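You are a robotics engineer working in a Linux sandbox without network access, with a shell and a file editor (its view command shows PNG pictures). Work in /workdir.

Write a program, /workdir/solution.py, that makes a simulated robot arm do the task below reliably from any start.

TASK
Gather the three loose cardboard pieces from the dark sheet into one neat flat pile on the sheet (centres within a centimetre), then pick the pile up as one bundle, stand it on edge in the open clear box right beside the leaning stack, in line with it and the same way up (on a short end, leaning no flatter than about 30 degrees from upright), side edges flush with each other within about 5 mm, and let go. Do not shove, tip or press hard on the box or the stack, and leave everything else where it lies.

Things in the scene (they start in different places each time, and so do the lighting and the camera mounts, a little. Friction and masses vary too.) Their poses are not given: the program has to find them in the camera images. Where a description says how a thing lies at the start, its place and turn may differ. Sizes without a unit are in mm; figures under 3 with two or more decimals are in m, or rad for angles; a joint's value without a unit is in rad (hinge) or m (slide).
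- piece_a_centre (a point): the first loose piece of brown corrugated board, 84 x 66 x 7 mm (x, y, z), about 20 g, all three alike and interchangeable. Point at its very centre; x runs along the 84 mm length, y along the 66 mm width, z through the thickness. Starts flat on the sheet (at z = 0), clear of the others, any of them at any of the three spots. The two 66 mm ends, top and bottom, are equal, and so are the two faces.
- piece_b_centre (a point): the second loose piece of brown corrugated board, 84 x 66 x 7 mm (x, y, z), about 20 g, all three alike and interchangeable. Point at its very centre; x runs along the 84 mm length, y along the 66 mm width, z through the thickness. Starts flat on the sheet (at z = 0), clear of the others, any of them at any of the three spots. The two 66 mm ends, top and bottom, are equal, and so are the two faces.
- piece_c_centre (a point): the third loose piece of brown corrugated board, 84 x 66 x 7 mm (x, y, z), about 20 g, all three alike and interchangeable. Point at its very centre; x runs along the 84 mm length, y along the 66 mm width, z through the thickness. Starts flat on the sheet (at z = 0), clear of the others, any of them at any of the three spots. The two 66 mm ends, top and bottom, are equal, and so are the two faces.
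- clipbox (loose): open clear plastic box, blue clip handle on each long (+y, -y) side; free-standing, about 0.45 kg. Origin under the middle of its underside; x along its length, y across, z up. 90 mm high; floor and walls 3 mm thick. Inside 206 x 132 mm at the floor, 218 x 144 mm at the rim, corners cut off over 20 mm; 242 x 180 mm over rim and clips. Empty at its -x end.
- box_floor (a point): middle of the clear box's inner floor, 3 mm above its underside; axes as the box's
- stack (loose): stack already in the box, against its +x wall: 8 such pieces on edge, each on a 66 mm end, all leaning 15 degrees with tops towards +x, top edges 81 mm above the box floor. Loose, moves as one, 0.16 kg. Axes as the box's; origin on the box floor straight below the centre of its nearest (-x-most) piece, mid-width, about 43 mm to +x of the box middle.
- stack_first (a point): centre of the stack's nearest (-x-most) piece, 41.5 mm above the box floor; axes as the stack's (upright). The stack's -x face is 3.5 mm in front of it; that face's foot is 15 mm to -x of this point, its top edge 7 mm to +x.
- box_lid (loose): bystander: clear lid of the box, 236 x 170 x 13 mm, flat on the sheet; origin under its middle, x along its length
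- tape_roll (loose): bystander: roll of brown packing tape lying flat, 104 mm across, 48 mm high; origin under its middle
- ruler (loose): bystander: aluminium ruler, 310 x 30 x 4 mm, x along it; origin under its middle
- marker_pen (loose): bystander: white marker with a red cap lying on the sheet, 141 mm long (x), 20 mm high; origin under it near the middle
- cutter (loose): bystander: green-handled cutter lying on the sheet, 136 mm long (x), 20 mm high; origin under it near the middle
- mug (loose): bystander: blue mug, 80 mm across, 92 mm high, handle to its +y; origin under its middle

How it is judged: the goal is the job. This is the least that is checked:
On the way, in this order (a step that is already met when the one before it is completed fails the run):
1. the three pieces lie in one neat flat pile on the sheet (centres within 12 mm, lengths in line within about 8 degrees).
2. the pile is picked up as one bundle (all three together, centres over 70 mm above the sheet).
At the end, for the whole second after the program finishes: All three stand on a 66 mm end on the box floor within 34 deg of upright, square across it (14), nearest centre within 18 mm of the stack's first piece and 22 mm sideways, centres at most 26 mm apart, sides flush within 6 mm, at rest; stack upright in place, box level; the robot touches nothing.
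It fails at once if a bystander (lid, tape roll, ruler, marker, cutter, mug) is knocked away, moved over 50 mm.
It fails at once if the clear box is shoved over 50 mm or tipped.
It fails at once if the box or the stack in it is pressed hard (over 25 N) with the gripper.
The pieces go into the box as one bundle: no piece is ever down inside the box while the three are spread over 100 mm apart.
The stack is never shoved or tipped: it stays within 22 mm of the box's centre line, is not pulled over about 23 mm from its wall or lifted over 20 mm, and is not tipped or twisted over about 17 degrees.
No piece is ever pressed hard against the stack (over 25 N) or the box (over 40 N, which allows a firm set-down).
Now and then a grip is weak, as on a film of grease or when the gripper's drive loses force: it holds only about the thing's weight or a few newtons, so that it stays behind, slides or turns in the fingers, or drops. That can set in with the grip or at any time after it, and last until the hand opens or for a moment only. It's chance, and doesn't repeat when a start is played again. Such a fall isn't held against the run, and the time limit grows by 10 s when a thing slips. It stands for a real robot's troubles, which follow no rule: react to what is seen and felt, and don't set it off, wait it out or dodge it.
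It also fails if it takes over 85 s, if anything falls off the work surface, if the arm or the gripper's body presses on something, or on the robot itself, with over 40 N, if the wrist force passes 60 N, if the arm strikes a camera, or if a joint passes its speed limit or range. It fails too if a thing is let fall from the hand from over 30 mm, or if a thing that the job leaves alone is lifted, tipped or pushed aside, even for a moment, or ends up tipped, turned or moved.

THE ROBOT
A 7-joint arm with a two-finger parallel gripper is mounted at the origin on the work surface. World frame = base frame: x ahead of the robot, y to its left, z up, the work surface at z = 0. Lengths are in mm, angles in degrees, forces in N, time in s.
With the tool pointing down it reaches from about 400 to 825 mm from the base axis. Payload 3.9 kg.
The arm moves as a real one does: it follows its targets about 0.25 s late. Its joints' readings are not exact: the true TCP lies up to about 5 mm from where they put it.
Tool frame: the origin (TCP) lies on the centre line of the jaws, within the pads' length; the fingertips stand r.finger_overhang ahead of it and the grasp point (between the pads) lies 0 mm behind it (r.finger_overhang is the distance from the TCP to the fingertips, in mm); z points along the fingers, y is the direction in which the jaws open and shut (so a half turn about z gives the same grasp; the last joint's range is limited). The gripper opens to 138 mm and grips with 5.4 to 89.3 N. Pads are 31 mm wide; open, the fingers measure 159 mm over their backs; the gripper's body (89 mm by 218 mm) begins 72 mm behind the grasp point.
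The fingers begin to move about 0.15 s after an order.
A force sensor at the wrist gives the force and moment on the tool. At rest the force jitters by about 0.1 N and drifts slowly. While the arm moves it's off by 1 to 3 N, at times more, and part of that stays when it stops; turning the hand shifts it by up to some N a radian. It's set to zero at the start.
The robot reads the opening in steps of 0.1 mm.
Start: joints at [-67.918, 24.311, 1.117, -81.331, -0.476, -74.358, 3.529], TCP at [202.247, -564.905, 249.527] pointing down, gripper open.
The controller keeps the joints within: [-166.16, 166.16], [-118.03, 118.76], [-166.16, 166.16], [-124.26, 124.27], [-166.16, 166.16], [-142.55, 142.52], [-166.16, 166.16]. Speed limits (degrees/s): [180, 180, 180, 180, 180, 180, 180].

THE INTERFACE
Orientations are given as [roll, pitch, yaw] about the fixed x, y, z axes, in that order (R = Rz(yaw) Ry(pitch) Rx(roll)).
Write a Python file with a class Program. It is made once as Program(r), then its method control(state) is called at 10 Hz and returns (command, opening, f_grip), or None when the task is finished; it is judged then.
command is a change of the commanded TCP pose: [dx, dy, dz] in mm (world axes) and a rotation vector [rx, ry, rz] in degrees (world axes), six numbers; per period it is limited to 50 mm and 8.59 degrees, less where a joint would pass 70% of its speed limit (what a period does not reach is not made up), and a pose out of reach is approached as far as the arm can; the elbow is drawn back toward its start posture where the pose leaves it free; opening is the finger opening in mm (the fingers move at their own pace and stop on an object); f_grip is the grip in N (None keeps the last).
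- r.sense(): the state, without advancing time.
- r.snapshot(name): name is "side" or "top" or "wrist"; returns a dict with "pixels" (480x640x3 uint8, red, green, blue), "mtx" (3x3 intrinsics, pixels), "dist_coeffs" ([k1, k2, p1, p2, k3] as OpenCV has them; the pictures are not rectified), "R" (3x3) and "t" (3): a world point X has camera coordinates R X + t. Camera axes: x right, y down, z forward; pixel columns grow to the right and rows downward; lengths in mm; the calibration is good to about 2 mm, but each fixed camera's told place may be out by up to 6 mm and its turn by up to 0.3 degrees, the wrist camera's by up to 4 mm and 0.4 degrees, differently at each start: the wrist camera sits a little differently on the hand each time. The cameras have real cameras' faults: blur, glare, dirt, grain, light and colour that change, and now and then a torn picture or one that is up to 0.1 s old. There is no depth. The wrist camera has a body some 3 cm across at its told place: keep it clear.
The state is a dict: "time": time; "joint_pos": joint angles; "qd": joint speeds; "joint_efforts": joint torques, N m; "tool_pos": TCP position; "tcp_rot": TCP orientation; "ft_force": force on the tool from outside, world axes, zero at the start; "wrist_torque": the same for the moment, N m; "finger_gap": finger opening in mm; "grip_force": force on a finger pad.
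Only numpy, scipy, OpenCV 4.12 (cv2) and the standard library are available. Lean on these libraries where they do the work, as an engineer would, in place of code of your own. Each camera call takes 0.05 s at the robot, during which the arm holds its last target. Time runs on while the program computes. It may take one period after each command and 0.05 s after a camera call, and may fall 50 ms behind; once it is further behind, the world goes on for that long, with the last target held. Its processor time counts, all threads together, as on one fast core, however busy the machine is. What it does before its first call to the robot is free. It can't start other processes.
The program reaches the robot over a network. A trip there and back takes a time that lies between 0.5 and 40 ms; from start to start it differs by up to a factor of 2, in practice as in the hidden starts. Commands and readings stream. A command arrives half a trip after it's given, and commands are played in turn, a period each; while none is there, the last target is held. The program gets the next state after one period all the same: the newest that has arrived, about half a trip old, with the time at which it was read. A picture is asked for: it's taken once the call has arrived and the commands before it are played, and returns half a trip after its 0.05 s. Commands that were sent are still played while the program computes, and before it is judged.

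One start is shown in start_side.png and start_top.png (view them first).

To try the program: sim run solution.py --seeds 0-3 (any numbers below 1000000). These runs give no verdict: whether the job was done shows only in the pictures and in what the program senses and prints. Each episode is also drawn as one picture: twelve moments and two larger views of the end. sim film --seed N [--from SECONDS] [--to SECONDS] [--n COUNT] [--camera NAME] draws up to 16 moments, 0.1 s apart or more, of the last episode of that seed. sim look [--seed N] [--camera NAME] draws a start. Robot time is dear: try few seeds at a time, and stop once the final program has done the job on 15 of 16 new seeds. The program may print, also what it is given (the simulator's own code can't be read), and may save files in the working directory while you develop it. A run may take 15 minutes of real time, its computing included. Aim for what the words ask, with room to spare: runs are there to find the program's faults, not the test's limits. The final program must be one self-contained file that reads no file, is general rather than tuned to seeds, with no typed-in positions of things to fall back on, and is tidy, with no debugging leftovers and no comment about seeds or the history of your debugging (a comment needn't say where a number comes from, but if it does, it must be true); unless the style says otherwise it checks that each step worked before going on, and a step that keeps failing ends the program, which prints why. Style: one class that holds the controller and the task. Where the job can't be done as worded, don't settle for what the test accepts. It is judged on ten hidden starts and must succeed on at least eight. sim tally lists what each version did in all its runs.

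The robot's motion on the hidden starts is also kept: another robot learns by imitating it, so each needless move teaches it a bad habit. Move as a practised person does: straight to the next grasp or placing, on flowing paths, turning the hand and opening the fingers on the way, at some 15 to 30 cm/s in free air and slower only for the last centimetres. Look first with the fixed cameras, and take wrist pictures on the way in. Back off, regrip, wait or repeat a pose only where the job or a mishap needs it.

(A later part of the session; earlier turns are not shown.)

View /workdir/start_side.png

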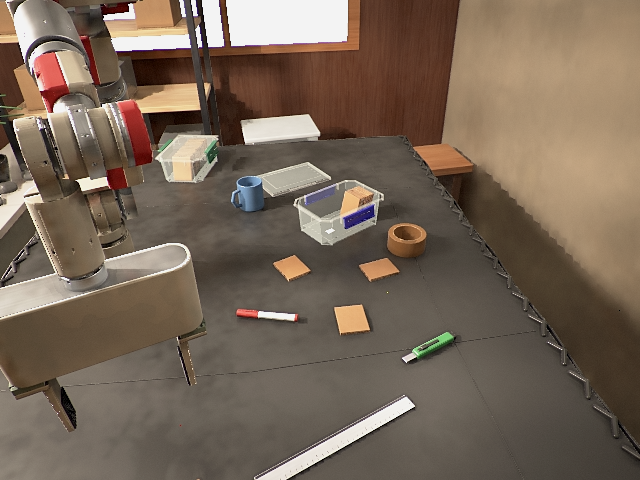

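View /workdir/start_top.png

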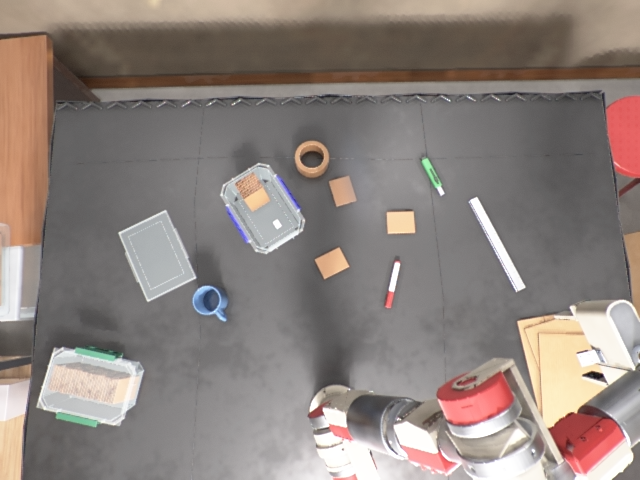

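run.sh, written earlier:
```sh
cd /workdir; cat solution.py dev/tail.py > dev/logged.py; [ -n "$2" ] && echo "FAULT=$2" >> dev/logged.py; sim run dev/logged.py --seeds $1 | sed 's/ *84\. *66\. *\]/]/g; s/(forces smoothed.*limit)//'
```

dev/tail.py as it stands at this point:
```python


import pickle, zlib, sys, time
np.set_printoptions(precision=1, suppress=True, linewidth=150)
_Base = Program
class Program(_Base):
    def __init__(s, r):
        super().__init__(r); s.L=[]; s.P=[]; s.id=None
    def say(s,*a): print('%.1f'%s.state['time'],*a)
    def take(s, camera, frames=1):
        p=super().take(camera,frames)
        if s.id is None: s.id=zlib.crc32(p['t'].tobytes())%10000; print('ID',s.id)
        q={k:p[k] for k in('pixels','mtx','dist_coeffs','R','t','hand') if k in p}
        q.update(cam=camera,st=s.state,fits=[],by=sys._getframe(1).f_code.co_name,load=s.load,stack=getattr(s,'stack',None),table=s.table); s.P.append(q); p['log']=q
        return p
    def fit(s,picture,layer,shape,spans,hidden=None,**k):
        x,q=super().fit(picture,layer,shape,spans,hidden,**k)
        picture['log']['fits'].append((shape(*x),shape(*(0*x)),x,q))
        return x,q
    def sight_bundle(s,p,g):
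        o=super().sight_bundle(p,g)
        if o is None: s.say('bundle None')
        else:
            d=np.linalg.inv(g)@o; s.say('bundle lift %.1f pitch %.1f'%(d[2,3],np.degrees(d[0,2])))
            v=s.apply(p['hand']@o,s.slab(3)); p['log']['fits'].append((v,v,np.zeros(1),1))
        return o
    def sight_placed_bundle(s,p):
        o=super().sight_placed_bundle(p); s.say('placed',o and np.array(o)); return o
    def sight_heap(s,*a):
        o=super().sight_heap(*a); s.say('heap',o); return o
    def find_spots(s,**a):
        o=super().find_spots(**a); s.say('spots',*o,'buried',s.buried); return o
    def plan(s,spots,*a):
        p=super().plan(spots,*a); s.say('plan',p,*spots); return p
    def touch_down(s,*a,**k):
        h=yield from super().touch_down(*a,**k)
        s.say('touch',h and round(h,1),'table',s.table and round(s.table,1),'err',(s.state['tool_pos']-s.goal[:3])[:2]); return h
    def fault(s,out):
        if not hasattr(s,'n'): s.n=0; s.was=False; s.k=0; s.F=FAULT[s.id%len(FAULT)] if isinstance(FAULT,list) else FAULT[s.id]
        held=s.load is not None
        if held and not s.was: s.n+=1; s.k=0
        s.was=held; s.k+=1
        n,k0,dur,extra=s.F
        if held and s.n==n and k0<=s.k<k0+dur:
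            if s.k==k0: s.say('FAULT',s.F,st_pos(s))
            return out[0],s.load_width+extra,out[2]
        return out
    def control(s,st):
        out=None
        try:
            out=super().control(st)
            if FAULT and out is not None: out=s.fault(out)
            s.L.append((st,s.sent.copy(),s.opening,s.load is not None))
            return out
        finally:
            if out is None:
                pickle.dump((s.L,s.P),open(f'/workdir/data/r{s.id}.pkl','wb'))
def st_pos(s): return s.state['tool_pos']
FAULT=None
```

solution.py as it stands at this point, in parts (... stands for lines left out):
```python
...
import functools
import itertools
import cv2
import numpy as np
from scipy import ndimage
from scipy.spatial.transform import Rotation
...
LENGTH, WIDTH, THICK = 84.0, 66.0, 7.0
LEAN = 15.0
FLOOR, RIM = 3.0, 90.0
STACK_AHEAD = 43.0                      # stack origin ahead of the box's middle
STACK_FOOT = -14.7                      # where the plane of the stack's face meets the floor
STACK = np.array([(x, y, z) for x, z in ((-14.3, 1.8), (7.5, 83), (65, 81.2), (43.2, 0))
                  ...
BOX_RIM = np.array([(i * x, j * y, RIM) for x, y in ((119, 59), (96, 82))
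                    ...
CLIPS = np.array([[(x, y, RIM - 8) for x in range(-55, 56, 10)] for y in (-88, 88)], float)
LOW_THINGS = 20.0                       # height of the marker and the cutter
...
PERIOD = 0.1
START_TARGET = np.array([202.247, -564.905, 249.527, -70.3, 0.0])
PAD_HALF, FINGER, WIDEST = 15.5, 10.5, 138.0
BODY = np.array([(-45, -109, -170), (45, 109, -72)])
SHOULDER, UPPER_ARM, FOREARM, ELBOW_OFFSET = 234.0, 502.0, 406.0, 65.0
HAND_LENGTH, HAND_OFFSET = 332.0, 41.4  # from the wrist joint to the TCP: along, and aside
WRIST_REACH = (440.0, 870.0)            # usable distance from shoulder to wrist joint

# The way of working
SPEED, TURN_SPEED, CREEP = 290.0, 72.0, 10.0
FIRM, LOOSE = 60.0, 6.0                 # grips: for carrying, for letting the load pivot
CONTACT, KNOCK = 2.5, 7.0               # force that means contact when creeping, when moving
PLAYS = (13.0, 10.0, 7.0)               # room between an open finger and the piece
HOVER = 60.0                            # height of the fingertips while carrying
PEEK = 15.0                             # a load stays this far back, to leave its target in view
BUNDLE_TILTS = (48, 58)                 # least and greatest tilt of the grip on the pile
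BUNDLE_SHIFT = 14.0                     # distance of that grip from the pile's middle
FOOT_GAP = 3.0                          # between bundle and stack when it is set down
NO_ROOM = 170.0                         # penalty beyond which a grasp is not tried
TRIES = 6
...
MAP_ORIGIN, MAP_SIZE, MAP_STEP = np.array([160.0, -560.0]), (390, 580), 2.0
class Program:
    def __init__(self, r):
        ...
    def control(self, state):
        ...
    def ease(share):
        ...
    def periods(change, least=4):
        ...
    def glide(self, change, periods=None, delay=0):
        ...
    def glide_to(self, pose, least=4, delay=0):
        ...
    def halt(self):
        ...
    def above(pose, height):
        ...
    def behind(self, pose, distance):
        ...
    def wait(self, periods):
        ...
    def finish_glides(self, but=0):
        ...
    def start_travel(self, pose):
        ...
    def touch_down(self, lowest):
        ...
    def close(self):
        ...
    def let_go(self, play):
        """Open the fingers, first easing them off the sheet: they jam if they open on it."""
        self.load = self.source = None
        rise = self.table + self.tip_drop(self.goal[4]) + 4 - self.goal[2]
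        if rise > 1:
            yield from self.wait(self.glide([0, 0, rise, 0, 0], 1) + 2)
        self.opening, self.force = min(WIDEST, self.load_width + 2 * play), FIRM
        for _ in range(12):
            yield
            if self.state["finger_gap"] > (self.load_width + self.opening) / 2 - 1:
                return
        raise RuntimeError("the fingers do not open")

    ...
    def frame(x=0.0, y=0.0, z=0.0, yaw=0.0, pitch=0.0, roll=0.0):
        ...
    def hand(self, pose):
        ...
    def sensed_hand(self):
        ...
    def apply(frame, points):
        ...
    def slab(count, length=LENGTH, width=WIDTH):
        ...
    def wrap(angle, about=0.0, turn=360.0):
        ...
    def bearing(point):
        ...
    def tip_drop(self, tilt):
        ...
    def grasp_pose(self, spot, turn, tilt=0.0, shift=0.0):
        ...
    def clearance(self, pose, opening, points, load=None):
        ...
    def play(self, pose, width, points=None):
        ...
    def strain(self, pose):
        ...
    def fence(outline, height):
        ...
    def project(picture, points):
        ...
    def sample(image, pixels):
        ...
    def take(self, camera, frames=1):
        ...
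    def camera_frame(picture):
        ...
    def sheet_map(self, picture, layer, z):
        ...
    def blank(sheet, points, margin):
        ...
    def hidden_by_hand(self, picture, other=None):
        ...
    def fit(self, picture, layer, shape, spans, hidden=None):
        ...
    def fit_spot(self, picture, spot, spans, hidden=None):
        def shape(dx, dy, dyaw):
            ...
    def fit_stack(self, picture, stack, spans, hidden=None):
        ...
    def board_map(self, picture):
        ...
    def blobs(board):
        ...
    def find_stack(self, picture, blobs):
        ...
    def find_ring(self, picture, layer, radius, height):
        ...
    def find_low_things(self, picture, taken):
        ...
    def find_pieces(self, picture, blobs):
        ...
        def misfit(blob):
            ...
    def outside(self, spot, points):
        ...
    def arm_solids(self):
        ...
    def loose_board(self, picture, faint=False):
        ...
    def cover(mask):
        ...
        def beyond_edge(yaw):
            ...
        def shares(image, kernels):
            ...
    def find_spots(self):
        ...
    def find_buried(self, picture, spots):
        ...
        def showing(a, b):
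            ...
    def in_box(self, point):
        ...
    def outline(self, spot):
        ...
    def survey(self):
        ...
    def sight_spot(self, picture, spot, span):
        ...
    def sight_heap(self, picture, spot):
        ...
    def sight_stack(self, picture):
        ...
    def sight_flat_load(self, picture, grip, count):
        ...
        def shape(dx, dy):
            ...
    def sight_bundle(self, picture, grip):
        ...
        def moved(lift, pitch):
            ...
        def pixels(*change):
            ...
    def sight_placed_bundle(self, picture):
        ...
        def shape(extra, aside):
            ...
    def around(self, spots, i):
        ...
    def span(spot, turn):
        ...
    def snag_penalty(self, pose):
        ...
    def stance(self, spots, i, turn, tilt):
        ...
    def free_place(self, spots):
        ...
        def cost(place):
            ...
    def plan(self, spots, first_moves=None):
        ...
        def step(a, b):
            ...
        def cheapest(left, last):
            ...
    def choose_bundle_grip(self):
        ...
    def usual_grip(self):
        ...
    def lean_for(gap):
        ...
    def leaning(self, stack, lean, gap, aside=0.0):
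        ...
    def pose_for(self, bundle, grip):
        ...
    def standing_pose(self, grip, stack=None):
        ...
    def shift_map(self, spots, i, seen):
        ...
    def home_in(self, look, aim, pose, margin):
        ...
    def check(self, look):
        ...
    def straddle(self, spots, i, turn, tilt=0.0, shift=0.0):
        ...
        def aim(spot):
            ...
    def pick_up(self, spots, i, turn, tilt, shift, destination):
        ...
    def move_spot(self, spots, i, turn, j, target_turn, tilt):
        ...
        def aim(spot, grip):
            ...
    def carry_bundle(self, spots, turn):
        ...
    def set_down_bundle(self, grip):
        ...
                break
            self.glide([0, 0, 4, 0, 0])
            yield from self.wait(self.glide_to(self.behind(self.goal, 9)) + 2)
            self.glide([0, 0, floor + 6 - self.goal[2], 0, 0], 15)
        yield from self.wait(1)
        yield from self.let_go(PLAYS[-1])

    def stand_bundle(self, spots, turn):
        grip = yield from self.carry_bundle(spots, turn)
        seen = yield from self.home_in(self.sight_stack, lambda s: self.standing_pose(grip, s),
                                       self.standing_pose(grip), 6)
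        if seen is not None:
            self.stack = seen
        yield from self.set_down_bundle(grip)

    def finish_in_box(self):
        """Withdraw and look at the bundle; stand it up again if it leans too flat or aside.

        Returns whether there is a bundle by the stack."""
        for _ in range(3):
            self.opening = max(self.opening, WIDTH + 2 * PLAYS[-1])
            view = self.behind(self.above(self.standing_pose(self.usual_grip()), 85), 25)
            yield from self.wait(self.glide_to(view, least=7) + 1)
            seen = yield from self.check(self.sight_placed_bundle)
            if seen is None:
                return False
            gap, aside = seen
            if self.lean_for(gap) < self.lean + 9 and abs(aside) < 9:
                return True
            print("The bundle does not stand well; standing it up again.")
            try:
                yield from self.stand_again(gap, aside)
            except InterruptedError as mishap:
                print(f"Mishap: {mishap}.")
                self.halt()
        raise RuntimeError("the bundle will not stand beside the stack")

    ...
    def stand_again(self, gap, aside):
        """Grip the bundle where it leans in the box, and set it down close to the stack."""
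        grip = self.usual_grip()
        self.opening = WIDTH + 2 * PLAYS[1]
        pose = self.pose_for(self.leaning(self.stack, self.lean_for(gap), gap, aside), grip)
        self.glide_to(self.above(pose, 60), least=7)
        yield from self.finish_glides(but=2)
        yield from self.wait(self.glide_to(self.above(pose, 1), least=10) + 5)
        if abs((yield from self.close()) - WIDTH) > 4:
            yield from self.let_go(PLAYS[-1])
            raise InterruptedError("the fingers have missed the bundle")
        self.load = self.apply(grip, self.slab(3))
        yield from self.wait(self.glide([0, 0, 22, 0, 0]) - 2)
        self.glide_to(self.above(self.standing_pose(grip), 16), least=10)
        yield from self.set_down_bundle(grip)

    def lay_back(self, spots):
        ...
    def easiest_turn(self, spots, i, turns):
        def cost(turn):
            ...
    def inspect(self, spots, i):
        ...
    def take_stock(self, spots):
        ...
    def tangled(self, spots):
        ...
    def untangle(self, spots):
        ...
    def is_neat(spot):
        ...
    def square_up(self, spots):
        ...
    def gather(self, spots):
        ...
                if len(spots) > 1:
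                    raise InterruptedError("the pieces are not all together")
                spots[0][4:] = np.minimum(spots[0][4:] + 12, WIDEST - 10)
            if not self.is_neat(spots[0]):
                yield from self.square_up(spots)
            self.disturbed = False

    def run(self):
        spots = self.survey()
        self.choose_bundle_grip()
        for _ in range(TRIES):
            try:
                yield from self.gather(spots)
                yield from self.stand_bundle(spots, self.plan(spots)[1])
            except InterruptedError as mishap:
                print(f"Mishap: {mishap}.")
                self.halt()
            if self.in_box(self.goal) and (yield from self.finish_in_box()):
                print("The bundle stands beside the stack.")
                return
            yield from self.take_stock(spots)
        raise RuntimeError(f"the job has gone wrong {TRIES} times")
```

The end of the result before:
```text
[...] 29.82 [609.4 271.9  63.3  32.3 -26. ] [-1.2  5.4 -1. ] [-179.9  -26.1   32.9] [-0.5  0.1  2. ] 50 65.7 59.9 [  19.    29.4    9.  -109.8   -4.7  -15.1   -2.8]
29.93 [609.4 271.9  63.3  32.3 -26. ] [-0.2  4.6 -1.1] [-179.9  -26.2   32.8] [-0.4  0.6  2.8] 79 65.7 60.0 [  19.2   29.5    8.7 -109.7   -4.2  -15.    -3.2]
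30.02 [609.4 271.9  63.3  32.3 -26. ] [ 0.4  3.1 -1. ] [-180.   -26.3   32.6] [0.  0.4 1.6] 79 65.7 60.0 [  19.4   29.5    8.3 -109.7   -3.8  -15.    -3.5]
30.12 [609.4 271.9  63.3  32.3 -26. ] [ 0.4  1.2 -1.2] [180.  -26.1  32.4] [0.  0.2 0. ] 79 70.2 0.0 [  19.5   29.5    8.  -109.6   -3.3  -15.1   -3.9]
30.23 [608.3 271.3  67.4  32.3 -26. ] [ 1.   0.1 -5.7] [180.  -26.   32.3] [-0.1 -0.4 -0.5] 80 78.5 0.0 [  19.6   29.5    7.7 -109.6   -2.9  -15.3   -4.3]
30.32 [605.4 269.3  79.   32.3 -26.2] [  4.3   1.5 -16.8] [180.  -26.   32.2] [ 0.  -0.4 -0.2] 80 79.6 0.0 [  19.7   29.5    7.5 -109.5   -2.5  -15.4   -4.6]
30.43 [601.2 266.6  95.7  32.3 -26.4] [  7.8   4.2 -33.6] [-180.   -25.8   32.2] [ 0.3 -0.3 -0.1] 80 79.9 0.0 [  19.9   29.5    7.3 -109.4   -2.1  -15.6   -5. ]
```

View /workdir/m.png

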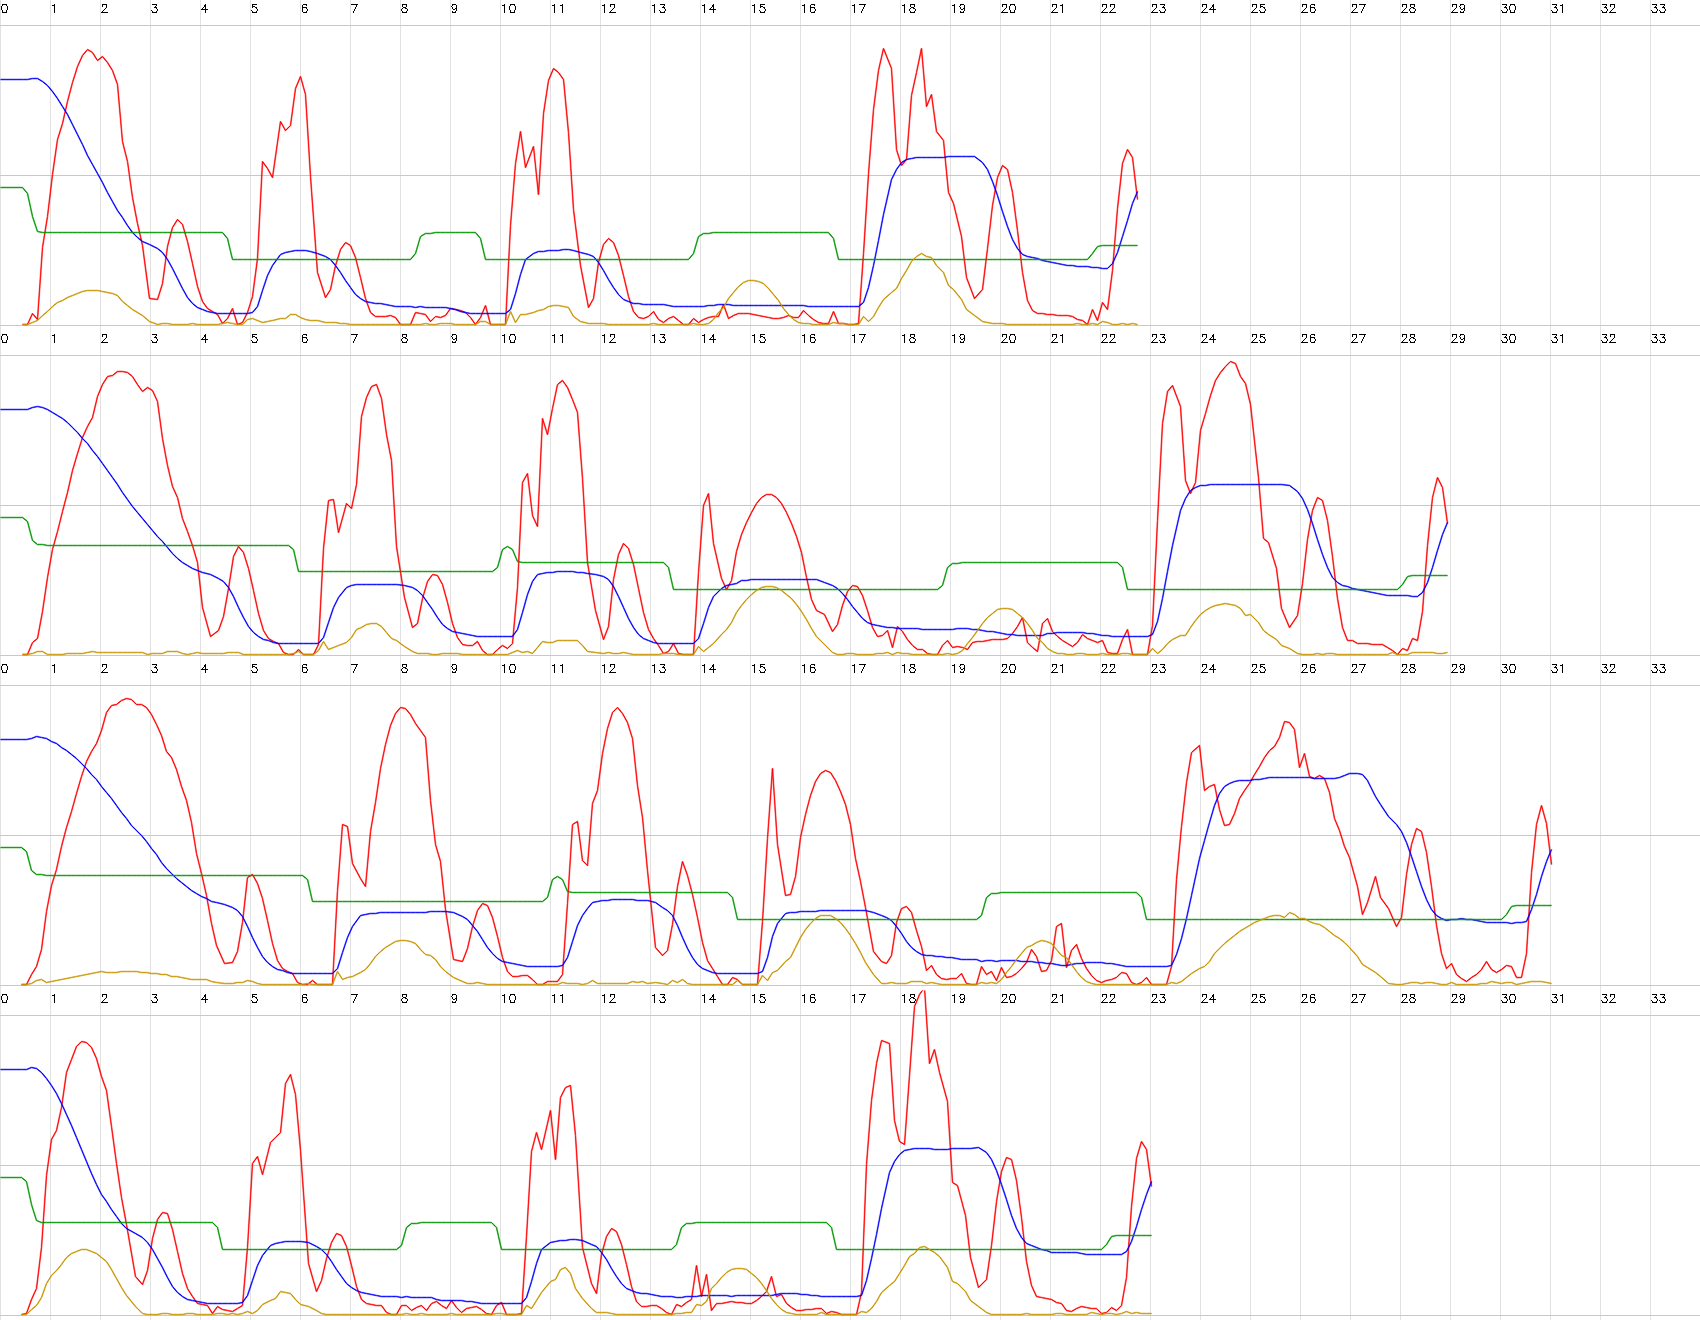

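```bash
cd /workdir && bash dev/run.sh 100,101,103 "{9314:(3,21,4,6), 9571:(3,28,4,6), 6738:(3,31,2,4)}" | grep -v "touch 1[18]\.\|plan"
```

```text
seed 100: ran (22.1 s, 0.13 s of it while the program computed)
  peaks : {'wrist_N': 10.78, 'joint_speed': 0.39}
  printed:
    ID 9314
    17.7 bundle lift 2.6 pitch -0.5
    18.7 bundle lift 3.6 pitch -0.5
    19.1 FAULT (3, 21, 4, 6) [537.9 218.7 167.9]
    Mishap: the load has left the fingers.
    20.8 placed [12.3  2.2]
    The bundle stands beside the stack.
seed 101: ran (32.52 s, 0.12 s of it while the program computed)
  peaks : {'wrist_N': 19.89, 'joint_speed': 0.31}
  printed:
    ID 6738
    18.6 touch 25.7 table 0.5 err [-0.5 -2.3]
    The grip has given way; gripping again.
    25.7 bundle lift 3.9 pitch 0.5
    27.2 bundle lift 4.5 pitch -0.0
    30.0 touch 58.9 table -0.3 err [0.4 0.3]
    31.2 placed [ 1.4 -0.2]
    The bundle stands beside the stack.
seed 103: ran (24.98 s, 0.12 s of it while the program computed)
  peaks : {'wrist_N': 13.62, 'joint_speed': 0.35}
  printed:
    ID 9571
    7.4 touch 21.1 table 0.7 err [ 1.  -0.5]
    The grip has given way; gripping again.
    18.2 bundle lift 2.0 pitch -1.0
    19.4 bundle lift 3.5 pitch -0.0
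    22.4 touch 60.1 table -0.4 err [0.7 0.2]
    23.6 placed [ 2.1 -1.5]
    The bundle stands beside the stack.
seed 100 drawn, picture: /workdir/pics/film_69_100.png
seed 101 drawn, picture: /workdir/pics/film_69_101.png
seed 103 drawn, picture: /workdir/pics/film_69_103.png
3 run
```

```bash
cd /workdir && python3 -m dev.tr 9571 4.2 10.6 | cut -c1-125; python3 -m dev.show 9571 4 24
```

View /workdir/m.png

View /workdir/pics/film_69_100.png

```text
4.26 [ 377.3 -294.    12.7   19.3    0. ] [-1.5  1.2 -1.2] [-179.9    0.1   19.3] [-1.9  2.2 13.1] 50 92.0 6.9 [ -38.1   27.9
4.36 [ 377.3 -294.    12.7   19.3    0. ] [-1.2  0.4 -1.2] [179.9   0.1  19.3] [-1.2 -0.1  7.6] 50 87.5 3.9 [ -37.9   27.9   
4.46 [ 377.3 -294.    12.7   19.3    0. ] [-1.7  0.2 -1.2] [180.    0.   19.2] [-1.2  1.7  8. ] 50 65.6 62.4 [ -37.7   27.9  
4.56 [ 377.3 -294.    12.7   19.3    0. ] [-1.6  0.6 -1.1] [-180.     0.    19.1] [-0.9 -0.4  1.2] 50 65.5 60.2 [ -37.5   28.
4.66 [ 377.3 -294.    21.3   19.3    0. ] [-1.4  1.  -9.7] [-179.9    0.1   19.2] [-0.9  0.2  0.2] 50 65.5 60.2 [ -37.2   28.
4.76 [ 377.3 -294.    42.2   19.3    0. ] [ -0.9   1.3 -30.4] [-179.9    0.1   19.3] [-0.5  1.  -0.5] 50 65.5 60.0 [ -37.    
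4.86 [ 380.9 -292.    63.1   18.9    0. ] [ -4.7  -0.7 -50.3] [-179.7    0.2   19.3] [-0.3  0.1 -0.8] 50 65.5 60.0 [ -36.8   
4.96 [ 391.3 -286.    71.7   17.7    0. ] [-16.7  -5.9 -52.4] [-179.4    0.4   19.3] [-1.4 -0.  -2.1] 50 65.5 60.0 [ -36.6   
5.06 [ 407.6 -276.6   71.7   15.8    0. ] [-31.7 -15.5 -37.2] [-179.5    0.4   19.2] [-1.  -0.4 -0.2] 50 65.5 60.0 [ -36.4   
5.16 [ 428.1 -264.9   71.7   13.4    0. ] [-47.8 -25.8 -22.1] [-179.6    0.4   18.8] [-1.1 -0.3  0.4] 50 65.5 60.0 [ -35.7   
5.26 [ 450.8 -251.8   71.7   10.7    0. ] [-62.1 -34.1 -11.9] [-179.6    0.4   17.7] [-1.1  0.1  0. ] 50 65.5 60.0 [ -34.5   
5.42 [ 473.5 -238.7   71.7    8.1    0. ] [-62.4 -34.6  -2.3] [-179.9    0.2   15.4] [-0.1  1.2  0.8] 50 65.5 60.0 [ -31.6   
5.52 [ 494.  -227.    71.7    5.7    0. ] [-67.6 -37.8   0.2] [-180.     0.    13.8] [-0.4  0.2  0.1] 50 65.5 60.0 [ -29.6   
5.62 [ 510.3 -217.6   71.7    3.7    0. ] [-68.  -38.1   1.2] [-179.9    0.2   11.5] [-1.9 -0.5 -0. ] 50 65.5 45.0 [ -27.6   
5.72 [ 520.7 -211.6   71.7    2.5    0. ] [-58.3 -32.6   1.5] [-179.9    0.2    9.2] [-0.9  2.   0.5] 50 66.0 2.0 [ -25.3   2
5.82 [ 524.3 -209.6   71.7    2.1    0. ] [-40.9 -23.1   1.6] [-180.    -0.     7.1] [-0.8  0.2 -0.7] 50 65.2 60.0 [ -23.    
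5.92 [ 524.7 -209.5   70.2    2.1    0. ] [-22.7 -11.3   3.3] [179.9  -0.2   5.5] [-0.3  0.8 -0.1] 50 65.2 60.0 [ -21.    28.
6.02 [ 526.1 -208.8   65.8    2.1    0. ] [-11.2  -1.7   7.4] [-180.    -0.2    4.5] [ 1.2  1.9 -0.6] 50 65.2 60.0 [ -19.5   
6.17 [ 528.3 -207.3   59.2    2.2    0. ] [-5.8 -0.2 12.9] [180.   -0.1   3.1] [ 0.   0.8 -0.2] 50 65.2 60.0 [ -18.7   30.1  
6.33 [ 530.7 -205.8   51.     2.3    0. ] [-6.8 -2.2 17.7] [-180.     0.1    2.4] [-0.7  0.3 -0.4] 50 65.2 60.0 [ -18.5   30.
6.43 [ 533.1 -204.9   42.4    2.3    0. ] [-8.  -3.4 23.2] [-180.     0.1    2.3] [-0.3  0.5  0.1] 50 65.2 60.0 [ -18.5   30.
6.53 [ 535.3 -204.4   34.2    2.3    0. ] [-8.2 -3.7 26.1] [-180.     0.1    2.2] [-0.4  0.3  0.4] 50 65.2 60.0 [ -18.4   31.
6.63 [ 537.2 -204.    27.5    2.3    0. ] [-7.4 -3.3 26.1] [180.   -0.    2.2] [-0.5  0.3  0.2] 50 65.2 60.0 [ -18.2   32.2  
6.73 [ 538.5 -203.7   23.2    2.3    0. ] [-5.9 -2.5 22.8] [180.   -0.    2.2] [-0.   0.1  0.2] 50 65.2 60.0 [ -18.    32.9  
6.83 [ 538.9 -203.6   21.7    2.3    0. ] [-3.9 -1.7 16.7] [180.   -0.1   2.3] [-0.4  0.2  0. ] 50 65.2 60.0 [ -17.9   33.7  
6.93 [ 538.9 -203.6   21.7    2.3    0. ] [-2.1 -1.1 10.1] [180.   -0.    2.3] [ 0.1  0.7 -1. ] 50 65.2 60.0 [ -17.7   34.4  
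7.03 [ 538.9 -203.6   20.7    2.3    0. ] [-0.9 -0.6  6.3] [180.   -0.    2.3] [-0.3  0.2 -0.4] 50 65.2 60.0 [ -17.6   34.8  
7.13 [ 538.9 -203.6   19.7    2.3    0. ] [-0.2 -0.3  4.6] [180.   -0.    2.3] [-0.5  0.8 -0. ] 50 65.2 60.0 [ -17.6   35.1  
7.23 [ 538.9 -203.6   18.7    2.3    0. ] [ 0.2 -0.3  4.1] [180.   -0.    2.3] [-0.3  0.4 -0.1] 50 65.2 60.0 [ -17.5   35.3  
7.33 [ 538.9 -203.6   17.7    2.3    0. ] [ 0.5 -0.3  4. ] [180.   -0.1   2.3] [-0.3  0.4 -0.3] 50 65.2 60.0 [ -17.5   35.4  
7.43 [ 538.9 -203.6   22.1    2.3    0. ] [ 1.  -0.5 -1. ] [179.9  -0.1   2.2] [-0.8  1.   3.3] 50 65.2 60.0 [ -17.4   35.4  
7.53 [ 538.9 -203.6   22.1    2.3    0. ] [ 1.2 -0.6 -1.4] [179.9  -0.1   2.2] [-1.2  1.   6.7] 91 65.2 60.0 [ -17.4   35.5  
7.63 [ 538.9 -203.6   22.1    2.3    0. ] [ 1.1 -0.6 -1.4] [179.9  -0.1   2.2] [-0.9  0.9  6.4] 91 65.2 60.0 [ -17.4   35.5  
7.73 [ 538.9 -203.6   22.1    2.3    0. ] [ 1.2 -0.5 -2. ] [179.9  -0.2   2.2] [ 0.2  0.4 -0.6] 91 69.6 0.0 [ -17.3   35.5   
7.83 [ 539.2 -204.    21.     2.3    0. ] [-0.3  0.5 -0.5] [-180.     0.1    2.3] [-0.5  0.6  1.2] 92 87.4 0.0 [ -17.3   35.5
7.93 [ 539.7 -204.8   18.4    2.3    0. ] [-1.5  1.6  1.9] [-179.9    0.1    2.3] [-0.6  0.6  0.3] 92 91.0 0.0 [ -17.3   35.5
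8.03 [ 540.3 -205.7   15.8    2.3    0. ] [-1.8  2.2  4.3] [-180.     0.1    2.3] [-0.5  0.5 -0.5] 92 91.8 0.0 [ -17.2   35.6
8.13 [ 540.6 -206.    14.7    2.3    0. ] [-1.9  2.3  5.5] [-180.     0.     2.3] [-0.5  0.4 -0.1] 92 92.0 0.0 [ -17.2   35.5
8.23 [ 540.6 -206.    14.7    2.3    0. ] [-2.5  2.3  4.9] [-179.9    0.1    2.3] [-0.7  0.3  0.5] 92 92.0 0.0 [ -17.2   35.6
8.33 [ 540.6 -206.    14.7    2.3    0. ] [-2.2  2.1  2.7] [-179.9    0.2    2.4] [-0.6  0.3 -0.1] 92 92.0 0.0 [ -17.2   35.8
8.43 [ 540.6 -206.    14.7    2.3    0. ] [-1.3  1.6  1.4] [-180.     0.1    2.4] [-0.4  0.3  0.1] 92 92.0 0.0 [ -17.2   36. 
8.53 [ 540.6 -206.    13.7    2.3    0. ] [-0.2  1.1  1.7] [-180.     0.     2.4] [-0.1  0.7  0.3] 92 92.0 0.0 [-17.2  36.1  
8.63 [ 540.6 -206.    12.7    2.3    0. ] [0.1 0.8 2.4] [180.   -0.    2.4] [-0.5  0.5 -0.1] 92 92.0 0.0 [-17.2  36.2  -0.4 -
8.73 [ 540.6 -206.    11.7    2.3    0. ] [0.1 0.5 2.9] [180.   -0.    2.4] [-0.6  0.7 -0.1] 92 92.0 0.0 [-17.2  36.2  -0.5 -
8.83 [ 540.6 -206.    10.7    2.3    0. ] [0.1 0.3 3.2] [180.   -0.    2.3] [-0.5  0.9 -0.3] 92 92.0 0.0 [-17.2  36.3  -0.5 -
8.93 [ 540.6 -206.     9.7    2.3    0. ] [0.3 0.1 3.4] [180.   -0.    2.3] [-0.5  0.3 -0.1] 92 92.0 0.0 [-17.2  36.4  -0.5 -
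9.03 [ 540.6 -206.     8.7    2.3    0. ] [ 0.4 -0.1  3.6] [180.   -0.    2.3] [-0.3  0.6  0.2] 92 92.0 0.0 [-17.2  36.5  -0.
9.13 [ 540.6 -206.     7.7    2.3    0. ] [ 0.6 -0.3  4. ] [180.   -0.    2.3] [-0.7  0.9  1.5] 92 92.0 0.1 [-17.2  36.5  -0.
9.23 [ 540.6 -206.    12.6    2.3    0. ] [ 0.6 -0.3 -1. ] [180.   -0.    2.3] [-0.4  1.4  6.9] 50 92.0 3.2 [-17.2  36.5  -0.
9.33 [ 540.6 -206.    12.6    2.3    0. ] [ 0.6 -0.3 -1. ] [180.    0.    2.3] [-0.7  2.7 11.3] 50 92.0 5.5 [-17.2  36.6  -0.
9.43 [ 540.6 -206.    12.6    2.3    0. ] [ 0.7 -1.3 -1.1] [179.9  -0.1   2.2] [-0.4 -0.3 11.1] 50 87.7 5.9 [-17.2  36.6  -0.
9.53 [ 540.6 -206.    12.6    2.3    0. ] [ 0.4 -2.6 -1.1] [179.9  -0.1   2. ] [-0.4 -1.  10.5] 50 65.7 62.9 [-17.3  36.6  -0
9.63 [ 540.6 -206.    12.6    2.3    0. ] [ 0.4 -2.6 -1. ] [179.9  -0.1   2. ] [-0.5  1.1  7.5] 50 65.7 61.2 [-17.3  36.6  -0
9.73 [ 540.6 -206.    21.2    2.3    0. ] [ 0.4 -2.6 -9.7] [179.9  -0.1   2. ] [-0.5  1.2  7.3] 50 65.7 61.4 [-17.3  36.6  -0
9.83 [ 540.6 -206.    42.1    2.3    0. ] [  0.4  -2.6 -30.5] [179.9  -0.1   2. ] [-0.6  1.1  6.7] 50 65.7 61.2 [-17.3  36.6 
9.93 [ 537.2 -202.6   62.9    1.3    0. ] [  3.8  -6.1 -51.3] [180.   -0.    2.1] [ 1.2 -0.   0.8] 50 65.7 60.3 [-17.3  36.6 
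10.03 [ 527.5 -192.5   71.6   -1.6    0. ] [  7.7 -14.3 -54.6] [-179.6    0.9    2.4] [-0.5  1.5 -3.2] 50 65.7 59.9 [-17.3  3
10.13 [ 512.5 -177.2   71.6   -6.     0. ] [ 23.3 -31.  -38.2] [-179.8    0.5    1.8] [ 0.5  1.3 -0.1] 50 65.7 59.9 [-17.3  3
10.23 [ 494.3 -158.3   71.6  -11.4    0. ] [ 41.3 -49.6 -20. ] [179.8  -0.1   0.5] [-0.9 -0.9 -0.1] 50 65.7 59.9 [-16.9  33. 
10.33 [ 474.8 -138.2   71.6  -17.2    0. ] [ 58.4 -60.   -6.5] [179.8  -0.7  -1.7] [0.5 0.  1.6] 50 65.7 59.9 [-15.5  31.3  -
10.50 [ 456.5 -119.4   71.6  -22.6    0. ] [ 54.1 -54.5   0.8] [180.   -0.   -7.2] [-1.4  0.8 -2.1] 50 65.7 59.9 [ -12.4   28
10.60 [ 441.6 -104.    71.6  -27.1    0. ] [ 60.9 -56.8   2.2] [179.9  -0.6 -10.7] [ 2.  -0.2 -1.4] 50 65.7 59.9 [ -10.3   27
```

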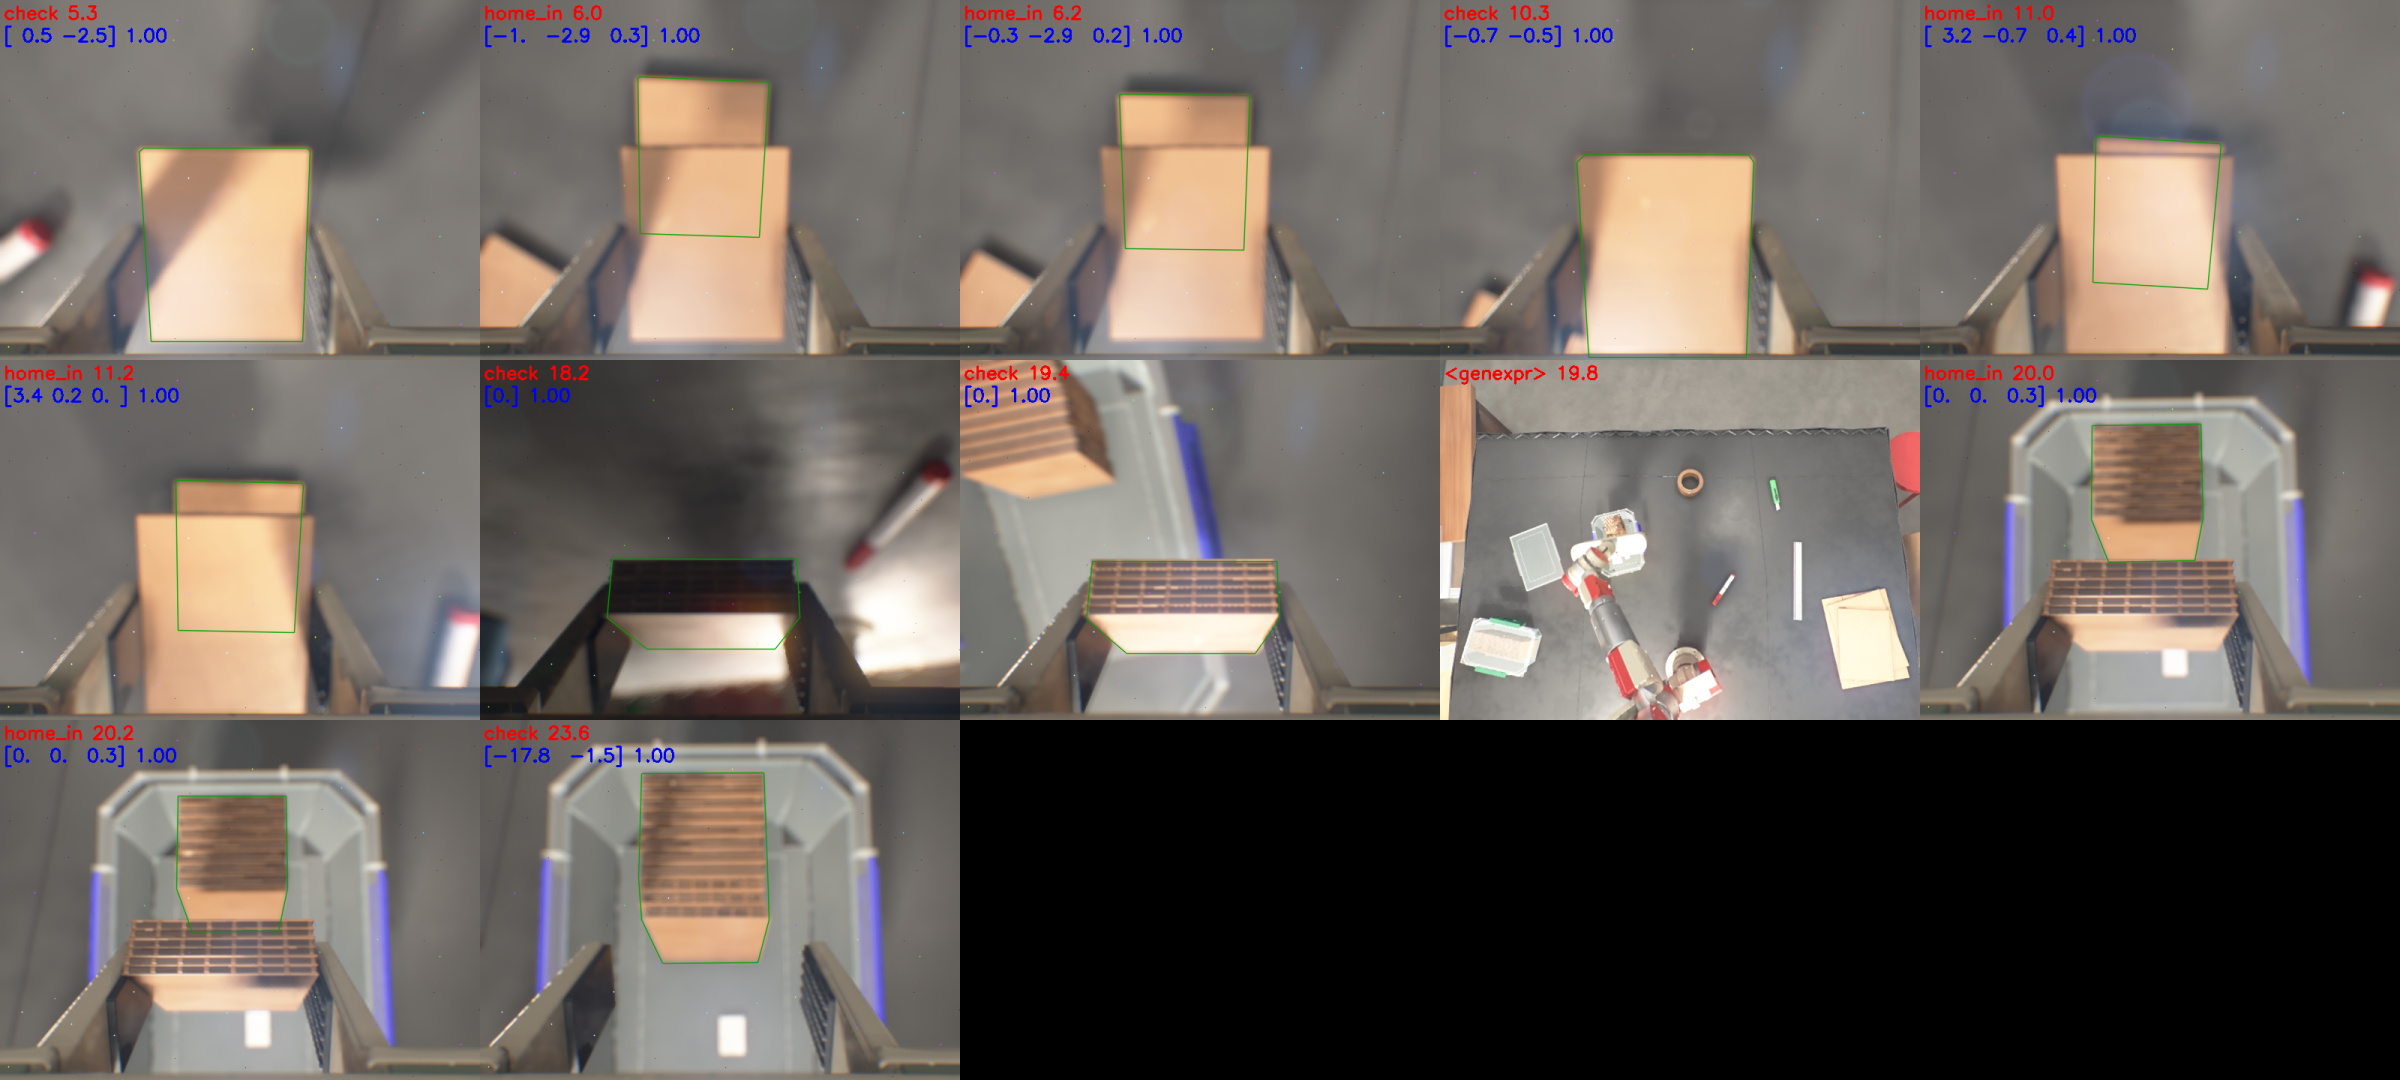

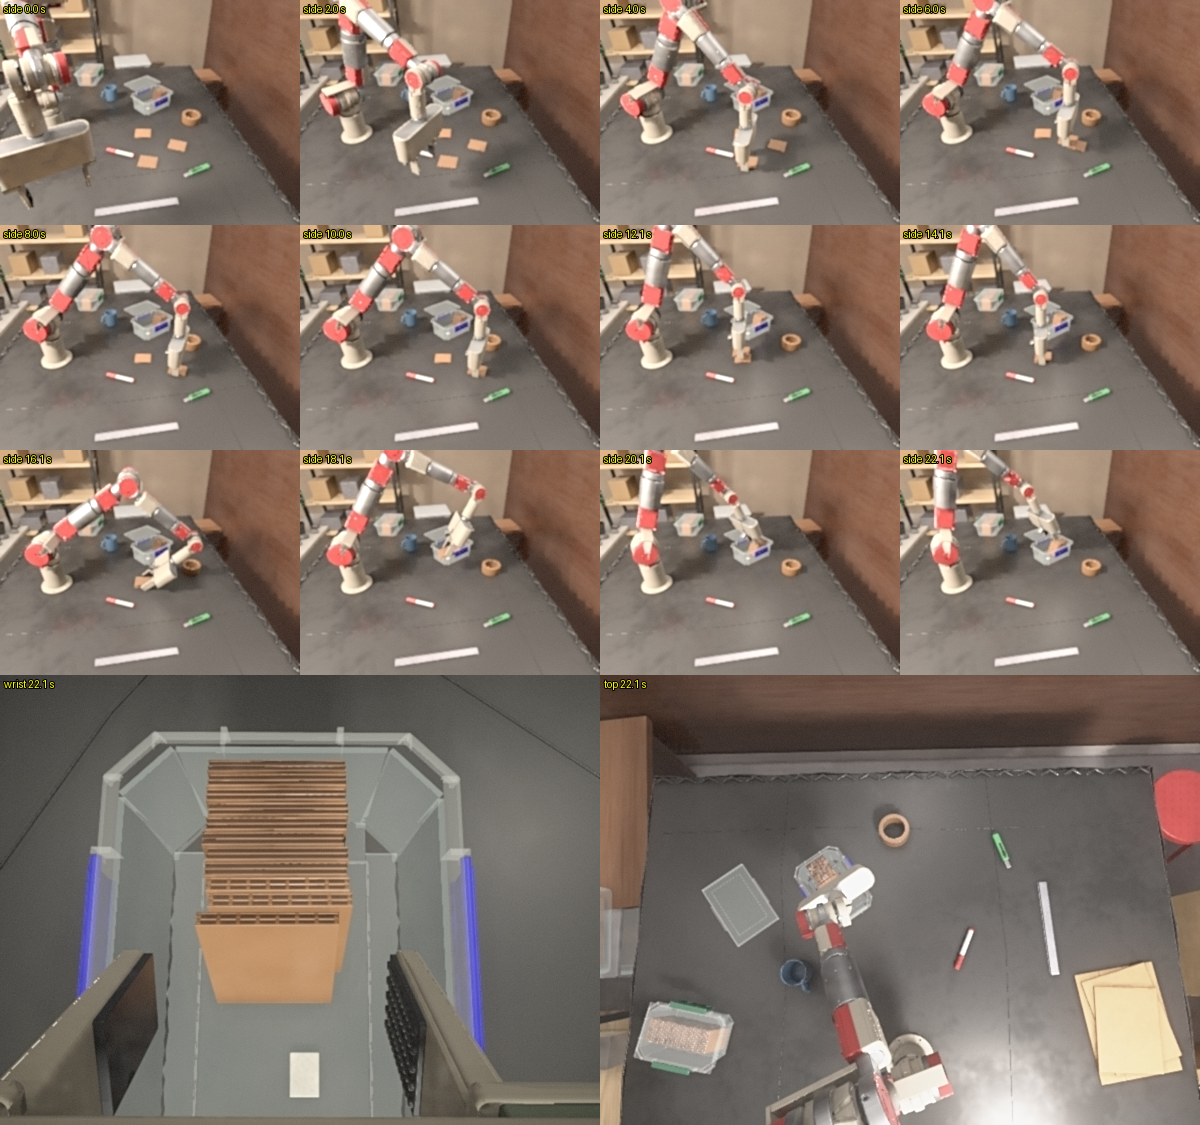

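```bash
cd /workdir && python3 - <<'E'
s=open('solution.py').read()
def rep(a,b):
    global s
    assert s.count(a)==1,(s.count(a),a)
    s=s.replace(a,b)
rep('''FIRM, LOOSE = 60.0, 6.0                 # grips: for carrying, for letting the load pivot
''','''FIRM, GENTLE, LOOSE = 60.0, 12.0, 6.0   # grips: to carry, to close near the stack, to let pivot
''')
rep('''        self.opening, self.force = min(WIDEST, self.load_width + 2 * play), FIRM
        for _ in range(12):
            yield
            if self.state["finger_gap"] > (self.load_width + self.opening) / 2 - 1:
                return
''','''        self.opening = min(WIDEST, self.load_width + 2 * play)
        for _ in range(12):
            yield
            if self.state["finger_gap"] > (self.load_width + self.opening) / 2 - 1:
                self.force = FIRM
                return
''')
rep('''    def finish_in_box(self):
        """Withdraw and look at the bundle; stand it up again if it leans too flat or aside.

        Returns whether there is a bundle by the stack."""
''','''    def finish_in_box(self, fallen):
        """Withdraw and look at the bundle; stand it up again if it has fallen in, which fans it
        out, or if it leans too flat or aside.  Returns whether there is a bundle by the stack."""
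''')
rep('''            if self.lean_for(gap) < self.lean + 9 and abs(aside) < 9:
''','''            if not fallen and self.lean_for(gap) < self.lean + 9 and abs(aside) < 9:
''')
rep('''            try:
                yield from self.stand_again(gap, aside)
            except InterruptedError as mishap:
                print(f"Mishap: {mishap}.")
                self.halt()
''','''            fallen = not (yield from self.attempt(self.stand_again(gap, aside)))
''')
rep('''        self.opening = WIDTH + 2 * PLAYS[1]
        pose = self.pose_for(''','''        self.opening, self.force = WIDTH + 2 * PLAYS[0], GENTLE
        pose = self.pose_for(''')
rep('''        yield from self.wait(self.glide_to(self.above(pose, 1), least=10) + 5)
        if abs((yield from self.close()) - WIDTH) > 4:
''','''        self.glide_to(self.above(pose, 2), least=14)
        if (yield from self.touch_down(pose[2] + 4)) is not None:
            raise InterruptedError("a finger has landed on the bundle")
        yield from self.wait(2)
        if abs((yield from self.close()) - WIDTH) > 4:
''')
rep('''        yield from self.wait(self.glide([0, 0, 22, 0, 0]) - 2)
        self.glide_to(self.above(self.standing_pose(grip), 16), least=10)
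''','''        yield from self.wait(self.glide([0, 0, 7, 0, 0]))
        self.glide_to(self.above(self.standing_pose(grip), 7), least=10)
''')
a=s.index("    def run(self):")
s=s[:a]+'''    def attempt(self, step):
        """Carry out a step; returns whether it went without mishap."""
        try:
            yield from step
        except InterruptedError as mishap:
            print(f"Mishap: {mishap}.")
            self.halt()
            return False
        return True

    def run(self):
        spots = self.survey()
        self.choose_bundle_grip()
        for _ in range(TRIES):
            if (yield from self.attempt(self.gather(spots))):
                placed = yield from self.attempt(self.stand_bundle(spots))
                if self.in_box(self.goal) and (yield from self.finish_in_box(not placed)):
                    print("The bundle stands beside the stack.")
                    return
            yield from self.take_stock(spots)
        raise RuntimeError(f"the job has gone wrong {TRIES} times")
'''
rep('''    def stand_bundle(self, spots, turn):
        grip = yield from self.carry_bundle(spots, turn)
''','''    def stand_bundle(self, spots):
        grip = yield from self.carry_bundle(spots, self.plan(spots)[1])
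''')
open('solution.py','w').write(s)
t=open('dev/tail.py').read()
t=t.replace('''        n,k0,dur,extra=s.F
''','''        n,k0,dur,extra=s.F
        if n=='box':
            if not hasattr(s,'left') and held and s.in_box(s.state['tool_pos']) and s.state['tool_pos'][2]<k0 and s.goal[2]<100:
                s.left=dur; s.say('FAULT',s.F,st_pos(s))
            if getattr(s,'left',0)>0:
                s.left-=1
                return out[0],s.load_width+extra,out[2]
            return out
''')
open('dev/tail.py','w').write(t)
E
bash dev/run.sh 100,101,103 "{9314:(3,21,4,6), 9571:('box',180,4,6), 6738:('box',150,1,1.5)}" | grep -v "touch 1[18]\.\|plan"
```

```text
seed 100: ran (28.65 s, 0.12 s of it while the program computed)
  peaks : {'wrist_N': 10.79, 'joint_speed': 0.39}
  printed:
    ID 9314
    17.7 bundle lift 2.9 pitch -0.5
    18.7 bundle lift 4.0 pitch -0.0
    19.1 FAULT (3, 21, 4, 6) [537.8 219.6 168.1]
    Mishap: the load has left the fingers.
    20.7 placed [11.9  9.1]
    The bundle does not stand well; standing it up again.
    22.9 touch None table -0.5 err [0.1 0.1]
    26.1 touch 61.8 table -0.5 err [1.1 1.1]
    27.3 placed [3.2 1. ]
    The bundle stands beside the stack.
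seed 101: ran (41.39 s, 0.11 s of it while the program computed)
  peaks : {'wrist_N': 19.89, 'joint_speed': 0.44}
  printed:
    ID 6738
    18.4 touch 25.7 table 0.5 err [ 0.1 -0.8]
    21.9 touch 19.1 table 0.5 err [0.6 3.7]
    23.1 bundle lift 3.1 pitch 0.5
    24.7 bundle lift 4.0 pitch -0.0
    25.8 FAULT ('box', 150, 1, 1.5) [487.6 264.6 145.4]
    Mishap: the load has left the fingers.
    27.0 placed [54.   7.9]
    The bundle does not stand well; standing it up again.
    29.4 touch None table 0.1 err [0.1 0.1]
    Mishap: the fingers have missed the bundle.
    31.5 placed None
    31.7 placed [64.8  9.8]
    The bundle does not stand well; standing it up again.
    34.2 touch None table 0.1 err [ 0.7 -0.9]
    Mishap: the fingers have missed the bundle.
    36.5 placed [61.3  9.5]
    The bundle does not stand well; standing it up again.
    39.0 touch None table 0.1 err [0.1 0.1]
    Mishap: the fingers have missed the bundle.
    Giving up: the bundle will not stand beside the stack
seed 103: ran (27.77 s, 0.11 s of it while the program computed)
  peaks : {'wrist_N': 51.94, 'joint_speed': 0.33}
  printed:
    ID 9571
    17.5 bundle None
    17.7 bundle lift 2.6 pitch -0.5
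    18.7 bundle lift 3.4 pitch -0.5
    19.1 FAULT ('box', 180, 4, 6) [469.2 237.  166.2]
    Mishap: the load has left the fingers.
    20.8 placed [24.6 16.8]
    The bundle does not stand well; standing it up again.
    22.1 touch 102.3 table -0.6 err [1.2 2.8]
    Mishap: a finger has landed on the bundle.
    22.9 placed [26.3 17.4]
    The bundle does not stand well; standing it up again.
    24.3 touch 102.1 table -0.6 err [0.3 2.7]
    Mishap: a finger has landed on the bundle.
    25.1 placed [26.3 16.8]
    The bundle does not stand well; standing it up again.
    26.5 touch 102.1 table -0.6 err [0.7 2.4]
    Mishap: a finger has landed on the bundle.
    Giving up: the bundle will not stand beside the stack
seed 100 drawn, picture: /workdir/pics/film_72_100.png
seed 101 drawn, picture: /workdir/pics/film_72_101.png
seed 103 drawn, picture: /workdir/pics/film_72_103.png
3 run
```

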